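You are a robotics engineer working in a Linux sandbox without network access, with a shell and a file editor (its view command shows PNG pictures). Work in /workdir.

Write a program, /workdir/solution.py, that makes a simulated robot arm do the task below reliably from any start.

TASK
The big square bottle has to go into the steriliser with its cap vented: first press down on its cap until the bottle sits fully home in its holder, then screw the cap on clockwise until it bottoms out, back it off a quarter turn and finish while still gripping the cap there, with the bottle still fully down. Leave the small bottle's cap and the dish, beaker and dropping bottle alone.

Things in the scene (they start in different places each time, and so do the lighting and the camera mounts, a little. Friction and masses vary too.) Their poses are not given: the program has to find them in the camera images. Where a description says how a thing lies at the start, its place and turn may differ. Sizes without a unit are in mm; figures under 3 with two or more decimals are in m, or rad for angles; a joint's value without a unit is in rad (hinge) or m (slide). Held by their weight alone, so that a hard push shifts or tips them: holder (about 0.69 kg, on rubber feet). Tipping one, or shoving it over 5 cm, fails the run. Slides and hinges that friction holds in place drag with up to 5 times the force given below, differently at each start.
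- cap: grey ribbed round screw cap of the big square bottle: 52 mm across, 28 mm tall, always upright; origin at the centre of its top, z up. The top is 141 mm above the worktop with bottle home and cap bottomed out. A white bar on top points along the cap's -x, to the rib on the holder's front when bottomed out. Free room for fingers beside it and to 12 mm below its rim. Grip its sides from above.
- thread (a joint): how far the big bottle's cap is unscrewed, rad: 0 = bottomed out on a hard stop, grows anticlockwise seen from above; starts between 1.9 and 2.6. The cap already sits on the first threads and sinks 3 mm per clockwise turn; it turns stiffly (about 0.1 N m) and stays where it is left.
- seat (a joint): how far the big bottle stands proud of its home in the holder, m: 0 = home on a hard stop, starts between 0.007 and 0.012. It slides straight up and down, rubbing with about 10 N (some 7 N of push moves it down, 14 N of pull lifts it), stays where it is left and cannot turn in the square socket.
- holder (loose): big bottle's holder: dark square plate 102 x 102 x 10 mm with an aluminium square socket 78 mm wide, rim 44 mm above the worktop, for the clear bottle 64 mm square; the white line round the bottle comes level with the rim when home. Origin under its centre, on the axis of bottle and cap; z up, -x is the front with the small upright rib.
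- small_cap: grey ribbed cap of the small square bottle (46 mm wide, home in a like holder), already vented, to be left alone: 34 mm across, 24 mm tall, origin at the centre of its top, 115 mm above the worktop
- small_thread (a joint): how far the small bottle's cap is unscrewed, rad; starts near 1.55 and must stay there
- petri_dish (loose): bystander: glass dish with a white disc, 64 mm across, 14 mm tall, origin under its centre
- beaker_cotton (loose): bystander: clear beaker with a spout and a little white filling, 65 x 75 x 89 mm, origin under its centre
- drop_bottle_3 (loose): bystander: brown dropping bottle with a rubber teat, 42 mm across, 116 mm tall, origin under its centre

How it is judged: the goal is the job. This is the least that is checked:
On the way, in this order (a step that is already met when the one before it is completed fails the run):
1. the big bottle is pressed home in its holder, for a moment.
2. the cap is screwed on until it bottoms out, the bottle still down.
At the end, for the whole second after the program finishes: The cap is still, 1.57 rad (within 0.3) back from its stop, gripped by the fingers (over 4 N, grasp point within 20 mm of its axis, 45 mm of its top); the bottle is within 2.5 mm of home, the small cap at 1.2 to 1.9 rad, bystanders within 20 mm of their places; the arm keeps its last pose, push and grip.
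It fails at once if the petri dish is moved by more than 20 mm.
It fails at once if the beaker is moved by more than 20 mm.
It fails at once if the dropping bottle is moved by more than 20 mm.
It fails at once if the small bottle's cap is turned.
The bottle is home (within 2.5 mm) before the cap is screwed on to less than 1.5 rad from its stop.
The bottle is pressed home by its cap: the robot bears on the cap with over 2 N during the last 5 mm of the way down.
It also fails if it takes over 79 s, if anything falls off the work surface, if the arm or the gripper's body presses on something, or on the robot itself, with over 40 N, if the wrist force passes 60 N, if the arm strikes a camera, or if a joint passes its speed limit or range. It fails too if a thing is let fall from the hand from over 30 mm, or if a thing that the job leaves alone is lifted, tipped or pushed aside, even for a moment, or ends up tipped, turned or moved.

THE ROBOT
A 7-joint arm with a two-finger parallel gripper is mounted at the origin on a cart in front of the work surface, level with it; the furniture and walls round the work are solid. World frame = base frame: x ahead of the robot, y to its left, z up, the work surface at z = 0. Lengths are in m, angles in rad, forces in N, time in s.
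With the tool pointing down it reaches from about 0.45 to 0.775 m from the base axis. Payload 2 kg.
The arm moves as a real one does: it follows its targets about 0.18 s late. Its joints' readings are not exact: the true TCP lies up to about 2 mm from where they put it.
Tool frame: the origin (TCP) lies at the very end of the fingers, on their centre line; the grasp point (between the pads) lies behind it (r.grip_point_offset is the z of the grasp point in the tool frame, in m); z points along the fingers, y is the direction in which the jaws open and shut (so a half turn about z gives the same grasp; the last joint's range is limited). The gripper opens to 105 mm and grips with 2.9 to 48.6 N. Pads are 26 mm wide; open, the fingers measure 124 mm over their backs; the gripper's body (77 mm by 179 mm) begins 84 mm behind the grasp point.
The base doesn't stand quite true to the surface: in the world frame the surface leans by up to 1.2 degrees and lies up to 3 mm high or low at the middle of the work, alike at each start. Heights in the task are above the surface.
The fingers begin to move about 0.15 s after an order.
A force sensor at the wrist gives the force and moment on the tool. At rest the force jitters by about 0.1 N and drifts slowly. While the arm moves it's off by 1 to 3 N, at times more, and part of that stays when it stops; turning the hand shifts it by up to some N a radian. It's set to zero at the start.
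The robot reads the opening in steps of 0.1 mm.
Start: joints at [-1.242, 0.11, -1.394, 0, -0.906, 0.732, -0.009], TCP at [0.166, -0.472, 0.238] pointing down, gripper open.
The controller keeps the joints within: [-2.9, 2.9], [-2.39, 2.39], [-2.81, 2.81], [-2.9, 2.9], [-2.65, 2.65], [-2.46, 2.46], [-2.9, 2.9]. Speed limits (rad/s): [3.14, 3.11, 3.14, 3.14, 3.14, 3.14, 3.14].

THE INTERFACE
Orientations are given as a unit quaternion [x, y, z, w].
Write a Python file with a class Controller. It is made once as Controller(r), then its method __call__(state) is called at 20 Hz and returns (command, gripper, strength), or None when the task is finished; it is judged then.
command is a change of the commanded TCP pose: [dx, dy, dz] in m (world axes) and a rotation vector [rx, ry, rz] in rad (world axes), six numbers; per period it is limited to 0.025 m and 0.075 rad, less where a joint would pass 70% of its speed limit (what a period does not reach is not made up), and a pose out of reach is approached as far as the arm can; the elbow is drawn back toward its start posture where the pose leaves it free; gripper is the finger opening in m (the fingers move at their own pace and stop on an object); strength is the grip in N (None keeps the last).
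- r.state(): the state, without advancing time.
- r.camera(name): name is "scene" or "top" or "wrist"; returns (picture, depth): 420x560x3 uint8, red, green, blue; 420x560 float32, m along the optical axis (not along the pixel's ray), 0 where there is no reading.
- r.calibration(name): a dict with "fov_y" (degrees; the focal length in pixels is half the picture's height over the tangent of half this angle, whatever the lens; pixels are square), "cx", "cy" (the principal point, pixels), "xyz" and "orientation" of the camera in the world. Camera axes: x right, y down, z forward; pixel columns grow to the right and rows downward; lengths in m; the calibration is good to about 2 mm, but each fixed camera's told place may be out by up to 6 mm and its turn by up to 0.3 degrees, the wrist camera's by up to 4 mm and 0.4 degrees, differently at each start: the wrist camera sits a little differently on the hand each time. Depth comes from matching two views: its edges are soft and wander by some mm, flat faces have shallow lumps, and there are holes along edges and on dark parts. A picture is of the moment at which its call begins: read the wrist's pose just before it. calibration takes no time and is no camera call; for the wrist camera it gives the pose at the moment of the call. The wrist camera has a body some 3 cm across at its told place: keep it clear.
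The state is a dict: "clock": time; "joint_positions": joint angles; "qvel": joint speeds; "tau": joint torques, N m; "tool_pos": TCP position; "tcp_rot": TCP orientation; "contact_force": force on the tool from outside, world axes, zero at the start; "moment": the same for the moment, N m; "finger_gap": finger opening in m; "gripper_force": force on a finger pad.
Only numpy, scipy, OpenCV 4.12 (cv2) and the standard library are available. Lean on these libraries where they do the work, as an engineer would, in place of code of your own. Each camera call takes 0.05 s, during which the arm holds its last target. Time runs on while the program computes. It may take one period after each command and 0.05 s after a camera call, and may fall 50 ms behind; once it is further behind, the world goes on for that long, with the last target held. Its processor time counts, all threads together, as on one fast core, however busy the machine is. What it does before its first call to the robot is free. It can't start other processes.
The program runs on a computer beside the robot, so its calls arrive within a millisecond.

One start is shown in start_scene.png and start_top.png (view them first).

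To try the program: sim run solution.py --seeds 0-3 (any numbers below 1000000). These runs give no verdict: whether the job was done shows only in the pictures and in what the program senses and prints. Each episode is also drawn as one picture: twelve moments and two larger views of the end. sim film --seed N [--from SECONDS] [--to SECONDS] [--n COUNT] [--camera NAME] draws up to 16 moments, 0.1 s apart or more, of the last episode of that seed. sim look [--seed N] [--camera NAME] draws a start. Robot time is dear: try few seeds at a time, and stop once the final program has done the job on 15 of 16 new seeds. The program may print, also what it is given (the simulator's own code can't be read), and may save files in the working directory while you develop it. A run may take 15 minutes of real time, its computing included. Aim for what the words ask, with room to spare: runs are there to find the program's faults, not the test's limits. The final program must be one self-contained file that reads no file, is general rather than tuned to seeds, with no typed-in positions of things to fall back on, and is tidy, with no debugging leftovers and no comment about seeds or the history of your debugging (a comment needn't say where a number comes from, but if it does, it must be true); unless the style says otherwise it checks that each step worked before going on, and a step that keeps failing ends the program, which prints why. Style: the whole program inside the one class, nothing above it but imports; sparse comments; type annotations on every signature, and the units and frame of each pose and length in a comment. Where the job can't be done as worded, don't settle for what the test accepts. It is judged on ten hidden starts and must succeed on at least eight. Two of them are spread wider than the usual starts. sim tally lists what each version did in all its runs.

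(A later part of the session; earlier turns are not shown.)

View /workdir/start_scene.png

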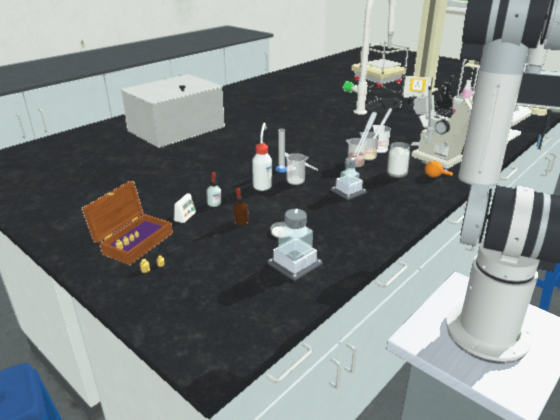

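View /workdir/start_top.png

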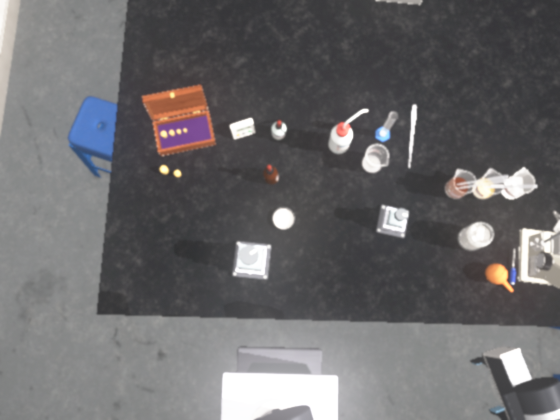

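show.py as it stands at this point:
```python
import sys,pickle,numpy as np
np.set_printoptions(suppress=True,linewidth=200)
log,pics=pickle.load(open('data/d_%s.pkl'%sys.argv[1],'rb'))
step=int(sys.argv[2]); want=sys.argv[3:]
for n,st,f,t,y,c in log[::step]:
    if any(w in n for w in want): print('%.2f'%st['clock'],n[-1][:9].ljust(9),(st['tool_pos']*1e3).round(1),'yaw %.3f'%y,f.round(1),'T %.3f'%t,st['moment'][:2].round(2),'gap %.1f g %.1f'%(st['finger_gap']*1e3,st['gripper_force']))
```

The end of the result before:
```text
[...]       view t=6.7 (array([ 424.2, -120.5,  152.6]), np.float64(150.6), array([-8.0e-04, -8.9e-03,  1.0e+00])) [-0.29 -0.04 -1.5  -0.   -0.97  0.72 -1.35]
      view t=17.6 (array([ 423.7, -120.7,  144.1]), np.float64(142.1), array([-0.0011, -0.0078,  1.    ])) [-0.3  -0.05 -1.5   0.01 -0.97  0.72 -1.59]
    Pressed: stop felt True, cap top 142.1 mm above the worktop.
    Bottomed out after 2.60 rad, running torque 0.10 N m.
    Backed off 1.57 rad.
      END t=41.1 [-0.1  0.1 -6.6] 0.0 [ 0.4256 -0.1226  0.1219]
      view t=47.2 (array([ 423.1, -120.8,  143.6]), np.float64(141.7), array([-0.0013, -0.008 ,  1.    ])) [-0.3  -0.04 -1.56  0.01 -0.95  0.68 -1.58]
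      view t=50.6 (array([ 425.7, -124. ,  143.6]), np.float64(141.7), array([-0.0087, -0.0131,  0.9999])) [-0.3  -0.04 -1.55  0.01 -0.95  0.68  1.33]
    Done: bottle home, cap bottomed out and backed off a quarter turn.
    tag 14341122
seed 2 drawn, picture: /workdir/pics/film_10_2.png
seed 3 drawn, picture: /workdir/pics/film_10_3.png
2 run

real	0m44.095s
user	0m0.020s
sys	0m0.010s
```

```bash
cd /workdir; python3 show.py 14341122 4 _press _unload _grip_cap _screw_to_stop _back_off
```

```bash
cd /workdir; python3 show.py 14340224 4  _grip_cap _screw_to_stop _back_off
```

```text
9.45 _press    [ 425.4 -122.3  159.6] yaw 1.286 [ 0.  -0.1  0.1] T 0.001 [-0.03  0.02] gap 0.5 g 0.0
9.65 _press    [ 425.1 -122.3  159. ] yaw 1.286 [-0.  -0.1  0. ] T -0.003 [-0.03  0.02] gap 0.5 g 0.0
9.85 _press    [ 425.2 -122.3  157.8] yaw 1.286 [ 0.1 -0.1  0.1] T 0.005 [-0.03  0.01] gap 0.5 g 0.0
10.05 _press    [ 425.2 -122.3  156.9] yaw 1.286 [ 0.1  0.1 -0. ] T 0.006 [-0.04  0.01] gap 0.5 g 0.0
10.25 _press    [ 425.2 -122.3  155.9] yaw 1.285 [ 0.1 -0.2 -0. ] T -0.004 [-0.04  0.01] gap 0.5 g 0.0
10.45 _press    [ 425.3 -122.3  154.9] yaw 1.285 [-0.1 -0.1 -0.1] T -0.011 [-0.04  0.02] gap 0.5 g 0.0
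10.65 _press    [ 425.3 -122.3  153.9] yaw 1.285 [-0.2 -0.1 -0.2] T 0.005 [-0.02  0.02] gap 0.5 g 0.0
10.85 _press    [ 425.3 -122.3  152.9] yaw 1.285 [ 0.2 -0.  -0.1] T 0.011 [-0.04  0.03] gap 0.5 g 0.0
11.05 _press    [ 425.3 -122.3  151.9] yaw 1.286 [ 0.  -0.   0.1] T 0.010 [-0.04  0.02] gap 0.5 g 0.0
11.25 _press    [ 425.3 -122.3  150.9] yaw 1.286 [-0.1  0.   0. ] T 0.013 [-0.04  0.02] gap 0.5 g 0.0
11.45 _press    [ 425.3 -122.3  149.9] yaw 1.286 [-0.1  0.   0.1] T 0.001 [-0.04  0.03] gap 0.5 g 0.1
11.65 _press    [ 425.4 -122.4  149.8] yaw 1.286 [-1.6  0.4  8.6] T 0.005 [0.09 0.4 ] gap 0.5 g 4.3
11.85 _press    [ 425.4 -122.4  149.1] yaw 1.286 [-1.4  0.5  8.5] T -0.017 [0.09 0.35] gap 0.5 g 4.3
12.05 _press    [ 425.4 -122.4  148.3] yaw 1.286 [-1.5  0.6  8.5] T -0.002 [0.12 0.37] gap 0.5 g 4.3
12.25 _press    [ 425.3 -122.4  147. ] yaw 1.286 [-1.2  0.7  8.8] T -0.001 [0.13 0.3 ] gap 0.5 g 4.4
12.45 _press    [ 425.4 -122.4  146.1] yaw 1.286 [-0.9  0.6  8.7] T -0.012 [0.15 0.28] gap 0.5 g 4.4
12.65 _press    [ 425.3 -122.4  145.1] yaw 1.286 [-0.8  0.8  8.7] T 0.005 [0.17 0.25] gap 0.5 g 4.4
12.85 _press    [ 425.3 -122.4  144.1] yaw 1.285 [-0.8  0.9  8.6] T 0.007 [0.21 0.2 ] gap 0.5 g 4.4
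13.05 _press    [ 425.3 -122.3  143.1] yaw 1.285 [-0.5  1.1  8.7] T 0.012 [0.23 0.18] gap 0.5 g 4.4
13.25 _press    [ 425.3 -122.3  142.1] yaw 1.285 [-0.5  1.1  8.7] T 0.010 [0.24 0.16] gap 0.5 g 4.4
13.45 _press    [ 425.4 -122.3  141.3] yaw 1.285 [-0.9  1.4 12.2] T -0.009 [0.31 0.25] gap 0.5 g 6.1
13.65 _press    [ 425.4 -122.4  141.2] yaw 1.285 [-1.8  1.8 18.1] T 0.010 [0.39 0.48] gap 0.5 g 9.1
13.85 _unload   [ 425.5 -122.4  141.1] yaw 1.285 [-3.6  2.1 26.1] T 0.010 [0.52 0.81] gap 0.5 g 13.0
14.05 _unload   [ 425.5 -122.4  141.1] yaw 1.285 [-3.6  2.2 26.9] T 0.009 [0.52 0.83] gap 0.5 g 13.5
14.25 _unload   [ 425.5 -122.4  141.1] yaw 1.285 [-3.6  2.3 26.9] T 0.006 [0.51 0.84] gap 0.5 g 13.5
14.45 _unload   [ 425.5 -122.4  141.1] yaw 1.285 [-3.6  2.3 26.4] T 0.008 [0.52 0.83] gap 0.5 g 13.3
14.65 _unload   [ 425.4 -122.4  141.3] yaw 1.285 [-2.9  2.  11.9] T 0.006 [0.45 0.7 ] gap 0.5 g 6.0
17.65 _move     [ 424.6 -122.9  259.4] yaw 1.287 [ 0.2  0.  -0.2] T 0.003 [-0.03  0.02] gap 85.0 g 0.0
18.05 _move     [ 424.7 -123.   259.5] yaw 1.287 [ 0.1  0.1 -0.1] T -0.004 [-0.03  0.01] gap 85.0 g 0.0
18.25 _move     [ 424.5 -122.9  255.2] yaw 1.287 [0.8 0.2 0.2] T -0.000 [-0.04  0.01] gap 85.0 g 0.0
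18.45 _move     [ 424.4 -122.9  240.2] yaw 1.286 [0.1 0.4 0.3] T 0.003 [-0.04  0.02] gap 85.0 g 0.0
18.65 _move     [ 424.7 -123.   219.5] yaw 1.286 [-0.   0.4  0.2] T -0.011 [-0.03  0.01] gap 85.0 g 0.0
18.85 _move     [ 424.6 -123.   196.1] yaw 1.285 [-0.3 -0.2  0.1] T 0.002 [-0.03  0.02] gap 85.0 g 0.0
19.05 _move     [ 424.5 -123.3  175.3] yaw 1.285 [0.2 0.2 0. ] T 0.001 [-0.03  0.02] gap 85.0 g 0.0
19.25 _move     [ 424.4 -123.5  160. ] yaw 1.285 [ 0.2 -0.4  0.4] T 0.009 [-0.03  0.01] gap 85.0 g 0.0
19.45 _wait     [ 424.4 -123.5  152.6] yaw 1.284 [-0.  -0.1 -0.1] T 0.002 [-0.04  0.02] gap 85.0 g 0.0
19.65 _mean_loa [ 424.7 -123.6  151.5] yaw 1.284 [ 0.3 -0.1  0.1] T -0.002 [-0.04  0.02] gap 85.0 g 0.0
19.85 _mean_loa [ 424.6 -123.5  151.3] yaw 1.284 [ 0.2 -0.5  0. ] T -0.006 [-0.06  0.03] gap 85.0 g 0.0
20.05 _move     [ 424.8 -122.9  151.1] yaw 1.286 [-0.1  0.2  0.1] T -0.014 [-0.02  0.01] gap 85.0 g 0.0
20.25 _move     [ 425.  -122.7  148.3] yaw 1.286 [-0.1 -0.1  0. ] T -0.006 [-0.03  0.01] gap 85.0 g 0.0
20.45 _move     [ 424.9 -122.5  141.1] yaw 1.287 [-0.2 -0.1  0. ] T -0.010 [-0.03  0.02] gap 85.0 g 0.0
20.65 _move     [ 424.8 -122.3  132.1] yaw 1.287 [-0.   0.  -0.2] T 0.000 [-0.04  0.02] gap 85.0 g 0.0
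20.85 _move     [ 424.7 -122.   124.6] yaw 1.288 [ 0. -0. -0.] T -0.004 [-0.04  0.01] gap 85.0 g 0.0
21.05 _wait     [ 424.8 -121.9  121.4] yaw 1.288 [-0.   0.2 -0.2] T -0.007 [-0.04  0.02] gap 85.0 g 0.0
21.25 _wait     [ 425.  -122.   121.1] yaw 1.288 [-0.   0.1 -0.1] T -0.002 [-0.03  0.01] gap 85.0 g 0.0
21.45 _mean_loa [ 425.  -122.   121.1] yaw 1.288 [-0.   0.1  0. ] T -0.004 [-0.04  0.01] gap 85.0 g 0.0
21.65 _hold     [ 425.  -122.   121.1] yaw 1.288 [-0.  -0.1 -0.1] T -0.012 [-0.04  0.02] gap 85.0 g 0.0
21.85 _hold     [ 425. -122.  121.] yaw 1.288 [ 0.1 -0.   0. ] T -0.013 [-0.03  0.01] gap 81.2 g 0.0
22.05 _hold     [ 425.3 -121.5  121. ] yaw 1.288 [ 0.4 -0.1 -0.5] T -0.007 [-0.05 -0.04] gap 51.3 g 45.0
22.25 _hold     [ 425.3 -121.5  121. ] yaw 1.287 [ 0.1  0.1 -0.5] T -0.008 [-0.03  0.01] gap 51.3 g 45.0
22.45 _hold     [ 425.3 -121.5  121. ] yaw 1.287 [ 0.  -0.  -0.4] T 0.001 [-0.04  0.01] gap 51.3 g 45.0
22.65 _hold     [ 425.3 -121.5  121. ] yaw 1.287 [ 0.1 -0.1 -0.3] T -0.001 [-0.03  0.02] gap 51.3 g 45.0
22.85 _hold     [ 425.3 -121.5  121. ] yaw 1.287 [-0.6  0.3 -0.5] T 0.003 [0.02 0.18] gap 51.3 g 45.0
23.05 _hold     [ 425.3 -121.5  121. ] yaw 1.287 [-1.   0.3  2.5] T -0.007 [0.04 0.24] gap 51.3 g 45.0
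23.25 _hold     [ 425.3 -121.5  121. ] yaw 1.287 [-1.   0.4  2.5] T -0.014 [0.04 0.23] gap 51.3 g 45.0
23.45 _hold     [ 425.4 -121.6  120.9] yaw 1.287 [-1.8  0.7  9.1] T 0.005 [0.11 0.4 ] gap 51.3 g 45.0
23.65 _hold     [ 425.4 -121.6  120.9] yaw 1.287 [-2.5  0.9 14. ] T -0.012 [0.15 0.56] gap 51.3 g 45.0
23.85 _hold     [ 425.4 -121.6  120.8] yaw 1.287 [-3.   1.  17.8] T -0.004 [0.17 0.65] gap 51.3 g 45.0
24.05 _hold     [ 425.4 -121.6  120.8] yaw 1.287 [-3.   1.  20.8] T -0.014 [0.17 0.67] gap 51.3 g 45.0
24.25 _hold     [ 425.4 -121.6  120.7] yaw 1.287 [-3.   1.  22.7] T -0.008 [0.19 0.63] gap 51.3 g 45.0
24.45 _hold     [ 425.4 -121.6  120.7] yaw 1.287 [-2.8  0.9 23.9] T -0.006 [0.18 0.6 ] gap 51.3 g 45.0
24.65 _screw_to [ 425.4 -121.6  120.7] yaw 1.287 [-2.6  0.9 24.6] T -0.004 [0.16 0.59] gap 51.3 g 45.0
24.85 _screw_to [ 425.4 -121.6  120.7] yaw 1.284 [-2.5  0.9 25. ] T 0.089 [0.16 0.54] gap 51.3 g 45.0
25.05 _screw_to [ 425.3 -121.5  120.7] yaw 1.251 [ 0.2  0.6 19.9] T 0.091 [0.01 0.06] gap 51.3 g 45.0
25.25 _screw_to [ 425.3 -121.5  120.7] yaw 1.179 [ 0.7  0.1 18.2] T 0.101 [-0.02 -0.02] gap 51.3 g 45.0
25.45 _screw_to [ 425.4 -121.6  120.7] yaw 1.073 [ 0.6 -0.1 17.8] T 0.107 [-0.06 -0.1 ] gap 51.3 g 45.0
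25.65 _screw_to [ 425.5 -121.6  120.6] yaw 0.955 [ 1.2 -0.7 16.6] T 0.104 [-0.13 -0.15] gap 51.3 g 45.0
25.85 _screw_to [ 425.5 -121.6  120.6] yaw 0.835 [ 1.4 -1.4 15.7] T 0.112 [-0.21 -0.17] gap 51.3 g 45.0
26.05 _screw_to [ 425.6 -121.7  120.6] yaw 0.715 [ 1.2 -1.6 14.1] T 0.105 [-0.32 -0.17] gap 51.3 g 45.0
26.25 _screw_to [ 425.7 -121.7  120.5] yaw 0.595 [ 1.1 -2.1 14.4] T 0.104 [-0.42 -0.13] gap 51.3 g 45.0
26.45 _screw_to [ 425.8 -121.7  120.5] yaw 0.475 [ 1.  -2.6 13.5] T 0.108 [-0.57 -0.1 ] gap 51.3 g 45.0
26.65 _screw_to [ 425.8 -121.8  120.4] yaw 0.356 [ 0.2 -3.5 13.3] T 0.108 [-0.73 -0.03] gap 51.3 g 45.0
26.85 _screw_to [ 425.9 -121.8  120.3] yaw 0.236 [ 0.2 -4.4 13.3] T 0.117 [-0.88  0.04] gap 51.3 g 45.0
27.05 _screw_to [ 425.9 -121.9  120.3] yaw 0.117 [-0.  -5.4 13.5] T 0.101 [-1.06  0.14] gap 51.3 g 45.0
27.25 _screw_to [ 425.9 -121.9  120.2] yaw -0.001 [-1.1 -5.6 13.3] T 0.113 [-1.25  0.22] gap 51.3 g 45.0
27.45 _screw_to [ 426.  -121.9  120.2] yaw -0.105 [-1.3 -6.7 14.1] T 0.097 [-1.39  0.31] gap 51.3 g 45.0
27.65 _screw_to [ 426.  -122.   120.1] yaw -0.180 [-1.7 -7.4 15.1] T 0.092 [-1.46  0.38] gap 51.3 g 45.0
27.85 _screw_to [ 426.  -122.   120.1] yaw -0.229 [-2.  -7.6 15.8] T 0.087 [-1.51  0.45] gap 51.3 g 45.0
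28.05 _screw_to [ 425.9 -122.3  120.1] yaw -0.263 [-0.8 -2.8 16.2] T 0.099 [-0.56  0.19] gap 51.3 g 45.0
28.25 _screw_to [ 425.9 -122.4  120.1] yaw -0.293 [-0.2 -0.9 16.5] T 0.098 [-0.13  0.08] gap 51.3 g 45.0
28.45 _screw_to [ 425.9 -122.5  120. ] yaw -0.323 [ 0.  0. 17.] T 0.091 [-0.03  0.07] gap 51.3 g 45.0
28.65 _screw_to [ 425.9 -122.5  120. ] yaw -0.353 [-0.3 -0.4 17.2] T 0.092 [-0.06  0.1 ] gap 51.3 g 45.0
28.85 _screw_to [ 425.9 -122.5  120. ] yaw -0.383 [-0.4 -0.3 17.8] T 0.100 [-0.08  0.11] gap 51.3 g 45.0
29.05 _screw_to [ 425.9 -122.6  120. ] yaw -0.413 [-0.9 -0.3 18.6] T 0.089 [-0.05  0.22] gap 51.3 g 45.0
29.25 _screw_to [ 425.9 -122.6  120. ] yaw -0.443 [-0.7  0.  19. ] T 0.103 [-0.06  0.19] gap 51.3 g 45.0
29.45 _screw_to [ 425.9 -122.6  119.9] yaw -0.473 [-0.4 -0.3 19.2] T 0.095 [-0.07  0.15] gap 51.3 g 45.0
29.65 _screw_to [ 425.8 -122.6  119.9] yaw -0.503 [-0.4 -0.4 18.6] T 0.096 [-0.07  0.12] gap 51.3 g 45.0
29.85 _screw_to [ 425.8 -122.6  119.9] yaw -0.533 [-0.1 -0.4 18.7] T 0.087 [-0.09  0.11] gap 51.3 g 45.0
30.05 _screw_to [ 425.8 -122.7  119.9] yaw -0.563 [-0.1 -0.4 18.7] T 0.096 [-0.09  0.09] gap 51.3 g 45.0
30.25 _screw_to [ 425.8 -122.7  119.9] yaw -0.593 [-0.3 -0.5 18.4] T 0.082 [-0.1   0.09] gap 51.3 g 45.0
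30.45 _screw_to [ 425.8 -122.7  119.9] yaw -0.623 [ 0.2 -0.7 18.1] T 0.105 [-0.09  0.07] gap 51.3 g 45.0
30.65 _screw_to [ 425.8 -122.7  119.9] yaw -0.653 [ 0.  -0.5 18.1] T 0.098 [-0.07  0.04] gap 51.3 g 45.0
30.85 _screw_to [ 425.8 -122.7  119.9] yaw -0.683 [ 0.1 -0.2 17.8] T 0.099 [-0.09  0.03] gap 51.3 g 45.0
31.05 _screw_to [ 425.7 -122.7  119.8] yaw -0.713 [ 0.2 -0.6 17.8] T 0.109 [-0.1   0.03] gap 51.3 g 45.0
31.25 _screw_to [ 425.8 -122.8  119.8] yaw -0.743 [-0.7 -0.1 18. ] T 0.112 [-0.06  0.16] gap 51.3 g 45.0
31.45 _screw_to [ 425.7 -122.8  119.8] yaw -0.773 [-0.4 -0.4 17.4] T 0.104 [-0.08  0.17] gap 51.3 g 45.0
31.65 _screw_to [ 425.7 -122.8  119.8] yaw -0.803 [-0.7 -0.3 17.1] T 0.095 [-0.08  0.17] gap 51.3 g 45.0
31.85 _screw_to [ 425.7 -122.8  119.8] yaw -0.833 [-0.1 -0.6 19. ] T 0.108 [-0.11  0.07] gap 51.3 g 45.0
32.05 _screw_to [ 425.7 -122.8  119.8] yaw -0.863 [-0.1 -0.4 18.8] T 0.097 [-0.1   0.08] gap 51.3 g 45.0
32.25 _screw_to [ 425.7 -122.8  119.8] yaw -0.893 [-0.1 -0.5 18.1] T 0.095 [-0.09  0.1 ] gap 51.3 g 45.0
32.45 _screw_to [ 425.6 -122.8  119.7] yaw -0.923 [-0.3 -0.6 17.7] T 0.095 [-0.09  0.1 ] gap 51.3 g 45.0
32.65 _screw_to [ 425.6 -122.9  119.7] yaw -0.953 [-0.2 -0.4 17.3] T 0.098 [-0.07  0.1 ] gap 51.3 g 45.0
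32.85 _screw_to [ 425.6 -122.9  119.7] yaw -0.983 [-0.5 -0.1 16.7] T 0.096 [-0.04  0.12] gap 51.3 g 45.0
33.05 _screw_to [ 425.6 -122.9  119.7] yaw -1.013 [-0.6 -0.2 19.8] T 0.095 [-0.02  0.19] gap 51.3 g 45.0
33.25 _screw_to [ 425.6 -122.9  119.7] yaw -1.043 [-0.7  0.  19.2] T 0.098 [-0.02  0.21] gap 51.3 g 45.0
33.45 _screw_to [ 425.6 -122.9  119.7] yaw -1.073 [-0.7 -0.4 18.8] T 0.094 [-0.03  0.22] gap 51.3 g 45.0
33.65 _screw_to [ 425.5 -123.   119.6] yaw -1.103 [-0.7  0.2 18.2] T 0.094 [-0.01  0.24] gap 51.3 g 45.0
33.85 _screw_to [ 425.5 -122.9  119.6] yaw -1.133 [-0.6  0.2 20.7] T 0.092 [-0.04  0.14] gap 51.3 g 45.0
34.05 _screw_to [ 425.5 -123.   119.6] yaw -1.163 [-0.5 -0.3 20.3] T 0.097 [-0.07  0.17] gap 51.3 g 45.0
34.25 _screw_to [ 425.5 -123.   119.6] yaw -1.193 [-0.6 -0.2 19.7] T 0.095 [-0.04  0.19] gap 51.3 g 45.0
34.45 _screw_to [ 425.5 -123.   119.6] yaw -1.223 [-0.7 -0.3 19.4] T 0.090 [-0.04  0.21] gap 51.3 g 45.0
34.65 _screw_to [ 425.4 -123.   119.5] yaw -1.253 [-0.8 -0.  18.5] T 0.080 [-0.04  0.24] gap 51.3 g 45.0
34.85 _screw_to [ 425.4 -123.   119.6] yaw -1.283 [-0.9 -0.1 18.3] T 0.091 [-0.02  0.26] gap 51.3 g 45.0
35.05 _back_off [ 425.4 -123.   119.5] yaw -1.311 [-0.8 -0.1 20.9] T 0.413 [-0.06  0.18] gap 51.3 g 45.0
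35.25 _back_off [ 425.4 -123.   119.5] yaw -1.326 [-0.8 -0.4 20.8] T 0.729 [-0.08  0.2 ] gap 51.3 g 45.0
35.45 _back_off [ 425.4 -123.   119.5] yaw -1.301 [-0.7 -0.2 20.9] T 0.103 [-0.05  0.16] gap 51.3 g 45.0
35.65 _back_off [ 425.4 -123.   119.5] yaw -1.232 [-0.1 -0.  22.1] T -0.117 [0.02 0.09] gap 51.3 g 45.0
35.85 _back_off [ 425.5 -123.   119.6] yaw -1.125 [ 0.1  0.3 23.6] T -0.124 [ 0.13 -0.03] gap 51.3 g 45.0
36.05 _back_off [ 425.5 -123.   119.6] yaw -1.007 [ 0.9  1.2 26. ] T -0.130 [ 0.27 -0.14] gap 51.3 g 45.0
36.25 _back_off [ 425.6 -123.   119.6] yaw -0.888 [ 1.4  2.5 27.9] T -0.138 [ 0.44 -0.23] gap 51.3 g 45.0
36.45 _back_off [ 425.6 -122.9  119.6] yaw -0.769 [ 1.1  1.  30. ] T -0.134 [ 0.32 -0.24] gap 51.3 g 45.0
36.65 _back_off [ 425.7 -122.9  119.7] yaw -0.649 [ 1.6  2.2 28.4] T -0.136 [ 0.49 -0.33] gap 51.3 g 45.0
36.85 _back_off [ 425.7 -122.8  119.8] yaw -0.530 [ 1.2  1.9 25.7] T -0.119 [ 0.38 -0.34] gap 51.3 g 45.0
37.05 _back_off [ 425.8 -122.7  119.9] yaw -0.410 [ 0.8  1.1 22.9] T -0.120 [ 0.32 -0.15] gap 51.3 g 45.0
37.25 _back_off [ 425.8 -122.6  120. ] yaw -0.291 [ 2.1  2.8 19.7] T -0.117 [ 0.48 -0.36] gap 51.3 g 45.0
37.45 _back_off [ 425.8 -122.5  120.1] yaw -0.171 [ 2.3  1.7 18.7] T -0.125 [ 0.38 -0.35] gap 51.3 g 45.0
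37.65 _back_off [ 425.8 -122.4  120.2] yaw -0.052 [ 2.8  2.7 17.4] T -0.120 [ 0.59 -0.42] gap 51.3 g 45.0
37.85 _back_off [ 425.8 -122.3  120.2] yaw 0.056 [ 1.8  2.2 16.1] T -0.115 [ 0.46 -0.35] gap 51.3 g 45.0
38.05 _back_off [ 425.8 -122.3  120.2] yaw 0.137 [ 2.2  3.  15.8] T -0.106 [ 0.62 -0.35] gap 51.3 g 45.0
38.25 _back_off [ 425.8 -122.3  120.3] yaw 0.191 [ 1.8  3.5 15.8] T -0.102 [ 0.71 -0.35] gap 51.3 g 45.0
38.45 _back_off [ 425.8 -122.3  120.3] yaw 0.224 [ 1.6  3.9 15.6] T -0.106 [ 0.78 -0.32] gap 51.3 g 45.0
38.65 _hold     [ 425.8 -122.2  120.3] yaw 0.245 [ 1.4  3.  16. ] T -0.098 [ 0.63 -0.26] gap 51.3 g 45.0
38.85 _hold     [ 425.9 -122.   120.3] yaw 0.256 [ 0.1 -0.3 14.7] T -0.101 [-0.06  0.03] gap 51.3 g 45.0
39.05 _hold     [ 425.9 -122.   120.4] yaw 0.257 [ 0.4 -0.6 11.8] T -0.108 [-0.13 -0.04] gap 51.3 g 45.0
39.25 _hold     [ 425.8 -122.   120.4] yaw 0.258 [ 0.8 -0.6  9. ] T -0.087 [-0.15 -0.11] gap 51.3 g 45.0
39.45 _hold     [ 425.8 -122.   120.4] yaw 0.258 [ 1.2 -0.8  6.5] T -0.083 [-0.19 -0.2 ] gap 51.3 g 45.0
39.65 _hold     [ 425.8 -122.   120.5] yaw 0.258 [ 1.9 -0.9  2.6] T -0.084 [-0.24 -0.31] gap 51.3 g 45.0
39.85 _hold     [ 422.5 -120.9  120.8] yaw 0.259 [-0.8 -0.  -6.6] T -0.005 [-0.06 -0.04] gap 51.3 g 45.0
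40.05 _hold     [ 423.4 -121.2  121.9] yaw 0.259 [ 0.   0.1 -6.6] T 0.017 [-0.02 -0.03] gap 51.3 g 45.0
40.25 _hold     [ 423.7 -121.3  122.2] yaw 0.259 [-0.  -0.1 -6.7] T -0.005 [-0.05 -0.01] gap 51.3 g 45.0
40.45 _hold     [ 423.9 -121.4  122.2] yaw 0.259 [-0.   0.2 -6.7] T 0.004 [0.01 0.05] gap 51.3 g 45.0
40.65 _wait     [ 424.7 -121.6  122.2] yaw 0.259 [-0.2 -0.  -6.6] T -0.007 [-0.05  0.04] gap 51.3 g 45.0
40.85 _wait     [ 425.1 -121.8  122.2] yaw 0.259 [-0.1  0.6 -6.5] T -0.002 [0.04 0.02] gap 51.3 g 45.0
41.05 _wait     [ 425.7 -122.6  122.2] yaw 0.259 [ 0.1  0.1 -6.5] T 0.004 [-0.02 -0.03] gap 51.3 g 45.0
```

```text
18.65 _move     [522.4 208.2 263.1] yaw 1.953 [ 0.1  0.2 -0.2] T -0.003 [-0.03 -0.02] gap 85.0 g 0.0
19.05 _move     [522.4 208.2 263.1] yaw 1.953 [ 0.1  0.2 -0.2] T -0.003 [-0.03 -0.01] gap 85.0 g 0.0
19.25 _move     [522.3 208.2 258.6] yaw 1.953 [-0.2 -0.4  0.2] T 0.001 [-0.05  0.  ] gap 85.0 g 0.0
19.45 _move     [522.6 208.3 243.3] yaw 1.953 [-0.1  0.3 -0.4] T 0.002 [-0.03 -0.01] gap 85.0 g 0.0
19.65 _move     [523.2 208.5 223.7] yaw 1.952 [ 0.6 -0.3 -0. ] T 0.007 [-0.04 -0.02] gap 85.0 g 0.0
19.85 _move     [523.2 208.5 198.7] yaw 1.952 [-0.4 -0.5 -0.3] T -0.000 [-0.03 -0.02] gap 85.0 g 0.0
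20.05 _move     [523.4 208.6 177. ] yaw 1.952 [-0.1  0.1  0.2] T 0.012 [-0.03 -0.01] gap 85.0 g 0.0
20.25 _move     [523.5 208.6 161.2] yaw 1.951 [ 0.3  0.1 -0.3] T 0.000 [-0.04 -0.02] gap 85.0 g 0.0
20.45 _wait     [523.6 208.6 153.5] yaw 1.951 [ 0.  -0.  -0.2] T -0.004 [-0.04 -0.02] gap 85.0 g 0.0
20.65 _mean_loa [523.8 208.7 152.5] yaw 1.951 [ 0.1  0.  -0.1] T 0.002 [-0.03 -0.  ] gap 85.0 g 0.0
20.85 _mean_loa [523.9 208.7 152.3] yaw 1.951 [ 0.1 -0.  -0.1] T -0.007 [-0.03 -0.01] gap 85.0 g 0.0
21.05 _move     [523.8 208.7 152.1] yaw 1.951 [0.  0.1 0.2] T -0.022 [-0.02 -0.01] gap 85.0 g 0.0
21.25 _move     [523.8 209.1 149.3] yaw 1.953 [-0.3  0.3  0. ] T -0.006 [-0.03 -0.01] gap 85.0 g 0.0
21.45 _move     [523.5 209.4 142. ] yaw 1.953 [-0.2 -0.1  0.1] T -0.011 [-0.04 -0.01] gap 85.0 g 0.0
21.65 _move     [523.3 209.6 132.9] yaw 1.954 [-0.4 -0.   0.2] T -0.004 [-0.03 -0.02] gap 85.0 g 0.0
21.85 _move     [523.1 209.8 125.4] yaw 1.954 [ 0.2 -0.5 -0.1] T -0.007 [-0.03 -0.01] gap 85.0 g 0.0
22.05 _wait     [523.1 209.9 122.2] yaw 1.954 [ 0.2 -0.3  0.1] T 0.010 [-0.03 -0.02] gap 85.0 g 0.0
22.25 _wait     [523.3 210.  122. ] yaw 1.954 [ 0.1 -0.1  0.1] T -0.015 [-0.03 -0.01] gap 85.0 g 0.0
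22.45 _mean_loa [523.4 209.6 121.9] yaw 1.955 [-0.  -0.1  0.1] T 0.006 [-0.04 -0.01] gap 85.0 g 0.0
22.65 _hold     [523.4 209.6 121.8] yaw 1.955 [-0.  0.  0.] T -0.005 [-0.03 -0.01] gap 85.0 g 0.0
22.85 _hold     [523.4 209.6 121.8] yaw 1.955 [ 0. -0. -0.] T 0.001 [-0.03 -0.01] gap 81.2 g 0.0
23.05 _hold     [523.3 209.5 121.8] yaw 1.955 [-1.8 -0.6  0.5] T 0.002 [-0.15  0.3 ] gap 51.3 g 45.0
23.25 _hold     [523.3 209.5 121.8] yaw 1.954 [-1.4 -0.5  0.5] T 0.014 [-0.14  0.27] gap 51.3 g 45.0
23.45 _hold     [523.3 209.5 121.7] yaw 1.954 [-0.9 -0.4  3.6] T 0.012 [-0.1   0.15] gap 51.3 g 45.0
23.65 _hold     [523.3 209.5 121.7] yaw 1.954 [-0.8 -0.3  3.7] T 0.007 [-0.11  0.16] gap 51.3 g 45.0
23.85 _hold     [523.3 209.6 121.7] yaw 1.954 [-0.9 -0.5  3.6] T 0.021 [-0.11  0.16] gap 51.3 g 45.0
24.05 _hold     [523.3 209.6 121.7] yaw 1.954 [-1.2 -0.5  7.3] T 0.006 [-0.13  0.22] gap 51.3 g 45.0
24.25 _hold     [523.3 209.6 121.7] yaw 1.954 [-1.2 -0.5  7.2] T 0.008 [-0.11  0.22] gap 51.3 g 45.0
24.45 _hold     [523.3 209.5 121.7] yaw 1.954 [-1.2 -0.5  7.3] T 0.010 [-0.12  0.22] gap 51.3 g 45.0
24.65 _hold     [523.3 209.5 121.6] yaw 1.954 [-1.5 -0.7 12.9] T 0.008 [-0.14  0.27] gap 51.3 g 45.0
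24.85 _hold     [523.4 209.6 121.6] yaw 1.954 [-2.3 -0.9 16.5] T 0.011 [-0.2   0.43] gap 51.3 g 45.0
25.05 _hold     [523.4 209.6 121.5] yaw 1.954 [-2.6 -1.  19.1] T 0.007 [-0.23  0.49] gap 51.3 g 45.0
25.25 _hold     [523.4 209.6 121.5] yaw 1.954 [-2.2 -0.9 18.4] T 0.012 [-0.19  0.43] gap 51.3 g 45.0
25.45 _hold     [523.4 209.5 121.6] yaw 1.954 [-1.7 -0.6 17.7] T 0.009 [-0.17  0.32] gap 51.3 g 45.0
25.65 _screw_to [523.4 209.6 121.6] yaw 1.954 [-1.4 -0.5 17.6] T 0.002 [-0.14  0.27] gap 51.3 g 45.0
25.85 _screw_to [523.3 209.5 121.5] yaw 1.950 [-1.1 -0.4 17.5] T 0.096 [-0.12  0.22] gap 51.3 g 45.0
26.05 _screw_to [523.4 209.6 121.5] yaw 1.916 [-0.9  0.  17.4] T 0.086 [-0.11  0.18] gap 51.3 g 45.0
26.25 _screw_to [523.4 209.6 121.5] yaw 1.845 [-0.8 -0.3 17.4] T 0.104 [-0.1   0.15] gap 51.3 g 45.0
26.45 _screw_to [523.5 209.6 121.5] yaw 1.738 [-0.2 -0.2 17.2] T 0.099 [-0.08  0.09] gap 51.3 g 45.0
26.65 _screw_to [523.5 209.6 121.4] yaw 1.620 [ 0.3 -0.2 17.1] T 0.101 [-0.09  0.03] gap 51.3 g 45.0
26.85 _screw_to [523.6 209.6 121.4] yaw 1.500 [ 0.5 -0.6 16.4] T 0.110 [-0.11 -0.04] gap 51.3 g 45.0
27.05 _screw_to [523.6 209.6 121.3] yaw 1.381 [ 1.  -0.3 15.6] T 0.116 [-0.15 -0.11] gap 51.3 g 45.0
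27.25 _screw_to [523.7 209.6 121.2] yaw 1.261 [ 1.6 -0.9 14.6] T 0.104 [-0.23 -0.18] gap 51.3 g 45.0
27.45 _screw_to [523.7 209.6 121.2] yaw 1.141 [ 1.2 -1.5 13.9] T 0.108 [-0.3  -0.25] gap 51.3 g 45.0
27.65 _screw_to [523.8 209.6 121.2] yaw 1.021 [ 1.6 -2.4 13.8] T 0.102 [-0.4  -0.31] gap 51.3 g 45.0
27.85 _screw_to [523.8 209.6 121.1] yaw 0.902 [ 1.7 -2.9 13.5] T 0.104 [-0.51 -0.37] gap 51.3 g 45.0
28.05 _screw_to [523.9 209.6 121.1] yaw 0.782 [ 2.3 -3.9 13.2] T 0.107 [-0.64 -0.43] gap 51.3 g 45.0
28.25 _screw_to [523.9 209.6 121. ] yaw 0.664 [ 2.9 -4.5 13.1] T 0.116 [-0.81 -0.37] gap 51.3 g 45.0
28.45 _screw_to [524.  209.6 120.9] yaw 0.560 [ 2.5 -4.6 13.8] T 0.103 [-0.92 -0.35] gap 51.3 g 45.0
28.65 _screw_to [524.  209.6 120.9] yaw 0.485 [ 2.4 -5.3 14.3] T 0.099 [-0.99 -0.37] gap 51.3 g 45.0
28.85 _screw_to [524.  209.6 120.9] yaw 0.436 [ 2.1 -5.3 15. ] T 0.106 [-1.06 -0.36] gap 51.3 g 45.0
29.05 _screw_to [524.  209.6 120.8] yaw 0.402 [ 2.2 -5.9 15.4] T 0.103 [-1.1  -0.35] gap 51.3 g 45.0
29.25 _screw_to [524.  209.5 120.8] yaw 0.373 [ 1.6 -5.2 16. ] T 0.104 [-0.96 -0.27] gap 51.3 g 45.0
29.45 _screw_to [524.2 209.3 120.8] yaw 0.343 [ 0.  -1.8 17.3] T 0.113 [-0.32  0.08] gap 51.3 g 45.0
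29.65 _screw_to [524.1 209.3 120.8] yaw 0.313 [-0.2 -1.  17.9] T 0.104 [-0.13  0.09] gap 51.3 g 45.0
29.85 _screw_to [524.2 209.2 120.7] yaw 0.284 [-0.9 -0.8 18.4] T 0.097 [-0.11  0.2 ] gap 51.3 g 45.0
30.05 _screw_to [524.2 209.2 120.7] yaw 0.254 [-0.5 -0.7 19.3] T 0.104 [-0.07  0.15] gap 51.3 g 45.0
30.25 _screw_to [524.2 209.2 120.7] yaw 0.224 [-1.2 -0.4 20.2] T 0.109 [-0.09  0.24] gap 51.3 g 45.0
30.45 _screw_to [524.2 209.2 120.7] yaw 0.194 [-0.8 -0.7 20.3] T 0.113 [-0.09  0.21] gap 51.3 g 45.0
30.65 _screw_to [524.2 209.1 120.7] yaw 0.164 [-1.  -0.6 20.5] T 0.108 [-0.06  0.16] gap 51.3 g 45.0
30.85 _screw_to [524.2 209.2 120.7] yaw 0.134 [-0.6 -0.6 20.5] T 0.108 [-0.06  0.14] gap 51.3 g 45.0
31.05 _screw_to [524.2 209.1 120.6] yaw 0.104 [-0.3 -0.5 20.4] T 0.099 [-0.05  0.14] gap 51.3 g 45.0
31.25 _screw_to [524.2 209.1 120.6] yaw 0.074 [-0.3 -0.5 20.3] T 0.111 [-0.05  0.11] gap 51.3 g 45.0
31.45 _screw_to [524.2 209.1 120.6] yaw 0.044 [-0.2 -0.3 20. ] T 0.113 [-0.02  0.11] gap 51.3 g 45.0
31.65 _screw_to [524.2 209.1 120.6] yaw 0.014 [-0.1 -0.3 20. ] T 0.117 [-0.02  0.09] gap 51.3 g 45.0
31.85 _screw_to [524.2 209.  120.6] yaw -0.016 [-0.1 -0.1 19.4] T 0.114 [-0.02  0.08] gap 51.3 g 45.0
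32.05 _screw_to [524.2 209.  120.6] yaw -0.046 [-0.4 -0.1 19.3] T 0.103 [-0.02  0.08] gap 51.3 g 45.0
32.25 _screw_to [524.2 209.  120.6] yaw -0.076 [-0.3 -0.2 19.2] T 0.105 [-0.03  0.06] gap 51.3 g 45.0
32.45 _screw_to [524.2 209.  120.6] yaw -0.106 [-0.3 -0.1 19. ] T 0.105 [-0.04  0.04] gap 51.3 g 45.0
32.65 _screw_to [524.2 209.  120.5] yaw -0.136 [-0.3 -0.5 18.6] T 0.121 [-0.05  0.03] gap 51.3 g 45.0
32.85 _screw_to [524.2 209.  120.5] yaw -0.166 [-0.2 -0.  18.9] T 0.101 [-0.04  0.01] gap 51.3 g 45.0
33.05 _screw_to [524.2 208.9 120.5] yaw -0.196 [-0.  -0.2 18.7] T 0.101 [-0.03  0.01] gap 51.3 g 45.0
33.25 _screw_to [524.1 208.9 120.5] yaw -0.226 [ 0.1 -0.6 18.4] T 0.114 [-0.03 -0.01] gap 51.3 g 45.0
33.45 _screw_to [524.1 208.9 120.5] yaw -0.256 [ 0.1 -0.2 18.4] T 0.117 [-0.02  0.  ] gap 51.3 g 45.0
33.65 _screw_to [524.2 208.9 120.5] yaw -0.286 [ 0.  -0.1 18.2] T 0.104 [-0.03 -0.01] gap 51.3 g 45.0
33.85 _screw_to [524.2 208.9 120.5] yaw -0.315 [-0.1 -0.3 18. ] T 0.312 [-0.04 -0.02] gap 51.3 g 45.0
34.05 _back_off [524.1 208.9 120.5] yaw -0.337 [ 0.2 -0.4 18.2] T 0.622 [-0.06 -0.01] gap 51.3 g 45.0
34.25 _back_off [524.1 208.9 120.5] yaw -0.323 [ 0.5 -0.5 18.2] T 0.294 [-0.04  0.  ] gap 51.3 g 45.0
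34.45 _back_off [524.1 208.9 120.5] yaw -0.264 [ 0.2  0.  18.8] T -0.108 [ 0.05 -0.  ] gap 51.3 g 45.0
34.65 _back_off [524.1 208.9 120.5] yaw -0.165 [ 0.   0.7 20.3] T -0.105 [0.16 0.03] gap 51.3 g 45.0
34.85 _back_off [524.2 209.  120.5] yaw -0.048 [-0.3  1.1 22.4] T -0.102 [0.31 0.08] gap 51.3 g 45.0
35.05 _back_off [524.2 208.9 120.6] yaw 0.071 [-0.9  1.8 23.7] T -0.109 [0.45 0.15] gap 51.3 g 45.0
35.25 _back_off [524.2 209.  120.6] yaw 0.191 [-0.7  2.6 25.8] T -0.117 [0.6  0.23] gap 51.3 g 45.0
35.45 _back_off [524.2 209.  120.6] yaw 0.310 [-1.7  4.1 27.5] T -0.123 [0.72 0.32] gap 51.3 g 45.0
35.65 _back_off [524.2 209.  120.7] yaw 0.429 [-1.5  4.7 24.5] T -0.120 [0.88 0.39] gap 51.3 g 45.0
35.85 _back_off [524.2 209.1 120.8] yaw 0.548 [-1.9  4.8 26.4] T -0.127 [1.02 0.51] gap 51.3 g 45.0
36.05 _back_off [524.2 209.1 120.9] yaw 0.667 [-3.1  5.6 23.3] T -0.118 [1.13 0.59] gap 51.3 g 45.0
36.25 _back_off [524.1 209.2 121. ] yaw 0.786 [-2.5  5.3 20.5] T -0.117 [1.  0.6] gap 51.3 g 45.0
36.45 _back_off [524.1 209.2 121. ] yaw 0.905 [-3.4  4.6 22.1] T -0.112 [1.05 0.74] gap 51.3 g 45.0
36.65 _back_off [524.  209.4 121.1] yaw 1.019 [-2.   2.9 19. ] T -0.108 [0.6  0.47] gap 51.3 g 45.0
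36.85 _back_off [523.9 209.5 121.1] yaw 1.108 [-1.2  1.1 17.8] T -0.109 [0.17 0.38] gap 51.3 g 45.0
37.05 _back_off [523.9 209.5 121.2] yaw 1.168 [-1.   0.4 17.3] T -0.110 [-0.02  0.37] gap 51.3 g 45.0
37.25 _back_off [523.8 209.6 121.2] yaw 1.207 [-1.3 -0.4 16.6] T -0.103 [-0.12  0.38] gap 51.3 g 45.0
37.45 _back_off [523.8 209.6 121.2] yaw 1.232 [-1.5 -0.4 15.8] T -0.102 [-0.14  0.38] gap 51.3 g 45.0
37.65 _hold     [523.8 209.6 121.2] yaw 1.245 [-1.1 -0.6 14.4] T -0.098 [-0.15  0.38] gap 51.3 g 45.0
37.85 _hold     [523.8 209.6 121.3] yaw 1.248 [-0.2 -0.3 11.2] T -0.102 [-0.08  0.18] gap 51.3 g 45.0
38.05 _hold     [523.8 209.6 121.3] yaw 1.248 [-0.1 -0.2  9.1] T -0.089 [-0.08  0.16] gap 51.3 g 45.0
38.25 _hold     [523.7 209.6 121.3] yaw 1.249 [0.7 0.1 8.2] T -0.082 [-0.02 -0.02] gap 51.3 g 45.0
38.45 _hold     [523.7 209.6 121.3] yaw 1.249 [0.8 0.  8.1] T -0.087 [-0.01 -0.03] gap 51.3 g 45.0
38.65 _hold     [523.7 209.6 121.3] yaw 1.249 [1.5 0.4 7.7] T -0.089 [ 0.04 -0.16] gap 51.3 g 45.0
38.85 _hold     [523.7 209.6 121.3] yaw 1.249 [1.5 0.4 7.8] T -0.082 [ 0.03 -0.16] gap 51.3 g 45.0
39.05 _hold     [523.6 209.5 121.3] yaw 1.249 [2.2 0.6 7.5] T -0.096 [ 0.1  -0.31] gap 51.3 g 45.0
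39.25 _hold     [523.6 209.5 121.3] yaw 1.249 [2.3 0.6 7.5] T -0.085 [ 0.1  -0.31] gap 51.3 g 45.0
39.45 _hold     [523.6 209.5 121.4] yaw 1.249 [2.9 1.  7.4] T -0.081 [ 0.16 -0.45] gap 51.3 g 45.0
39.65 _wait     [523.6 209.5 121.3] yaw 1.249 [2.8 1.  7.4] T -0.090 [ 0.18 -0.43] gap 51.3 g 45.0
39.85 _wait     [523.6 209.5 121.3] yaw 1.249 [2.9 1.  7.3] T -0.090 [ 0.16 -0.44] gap 51.3 g 45.0
```

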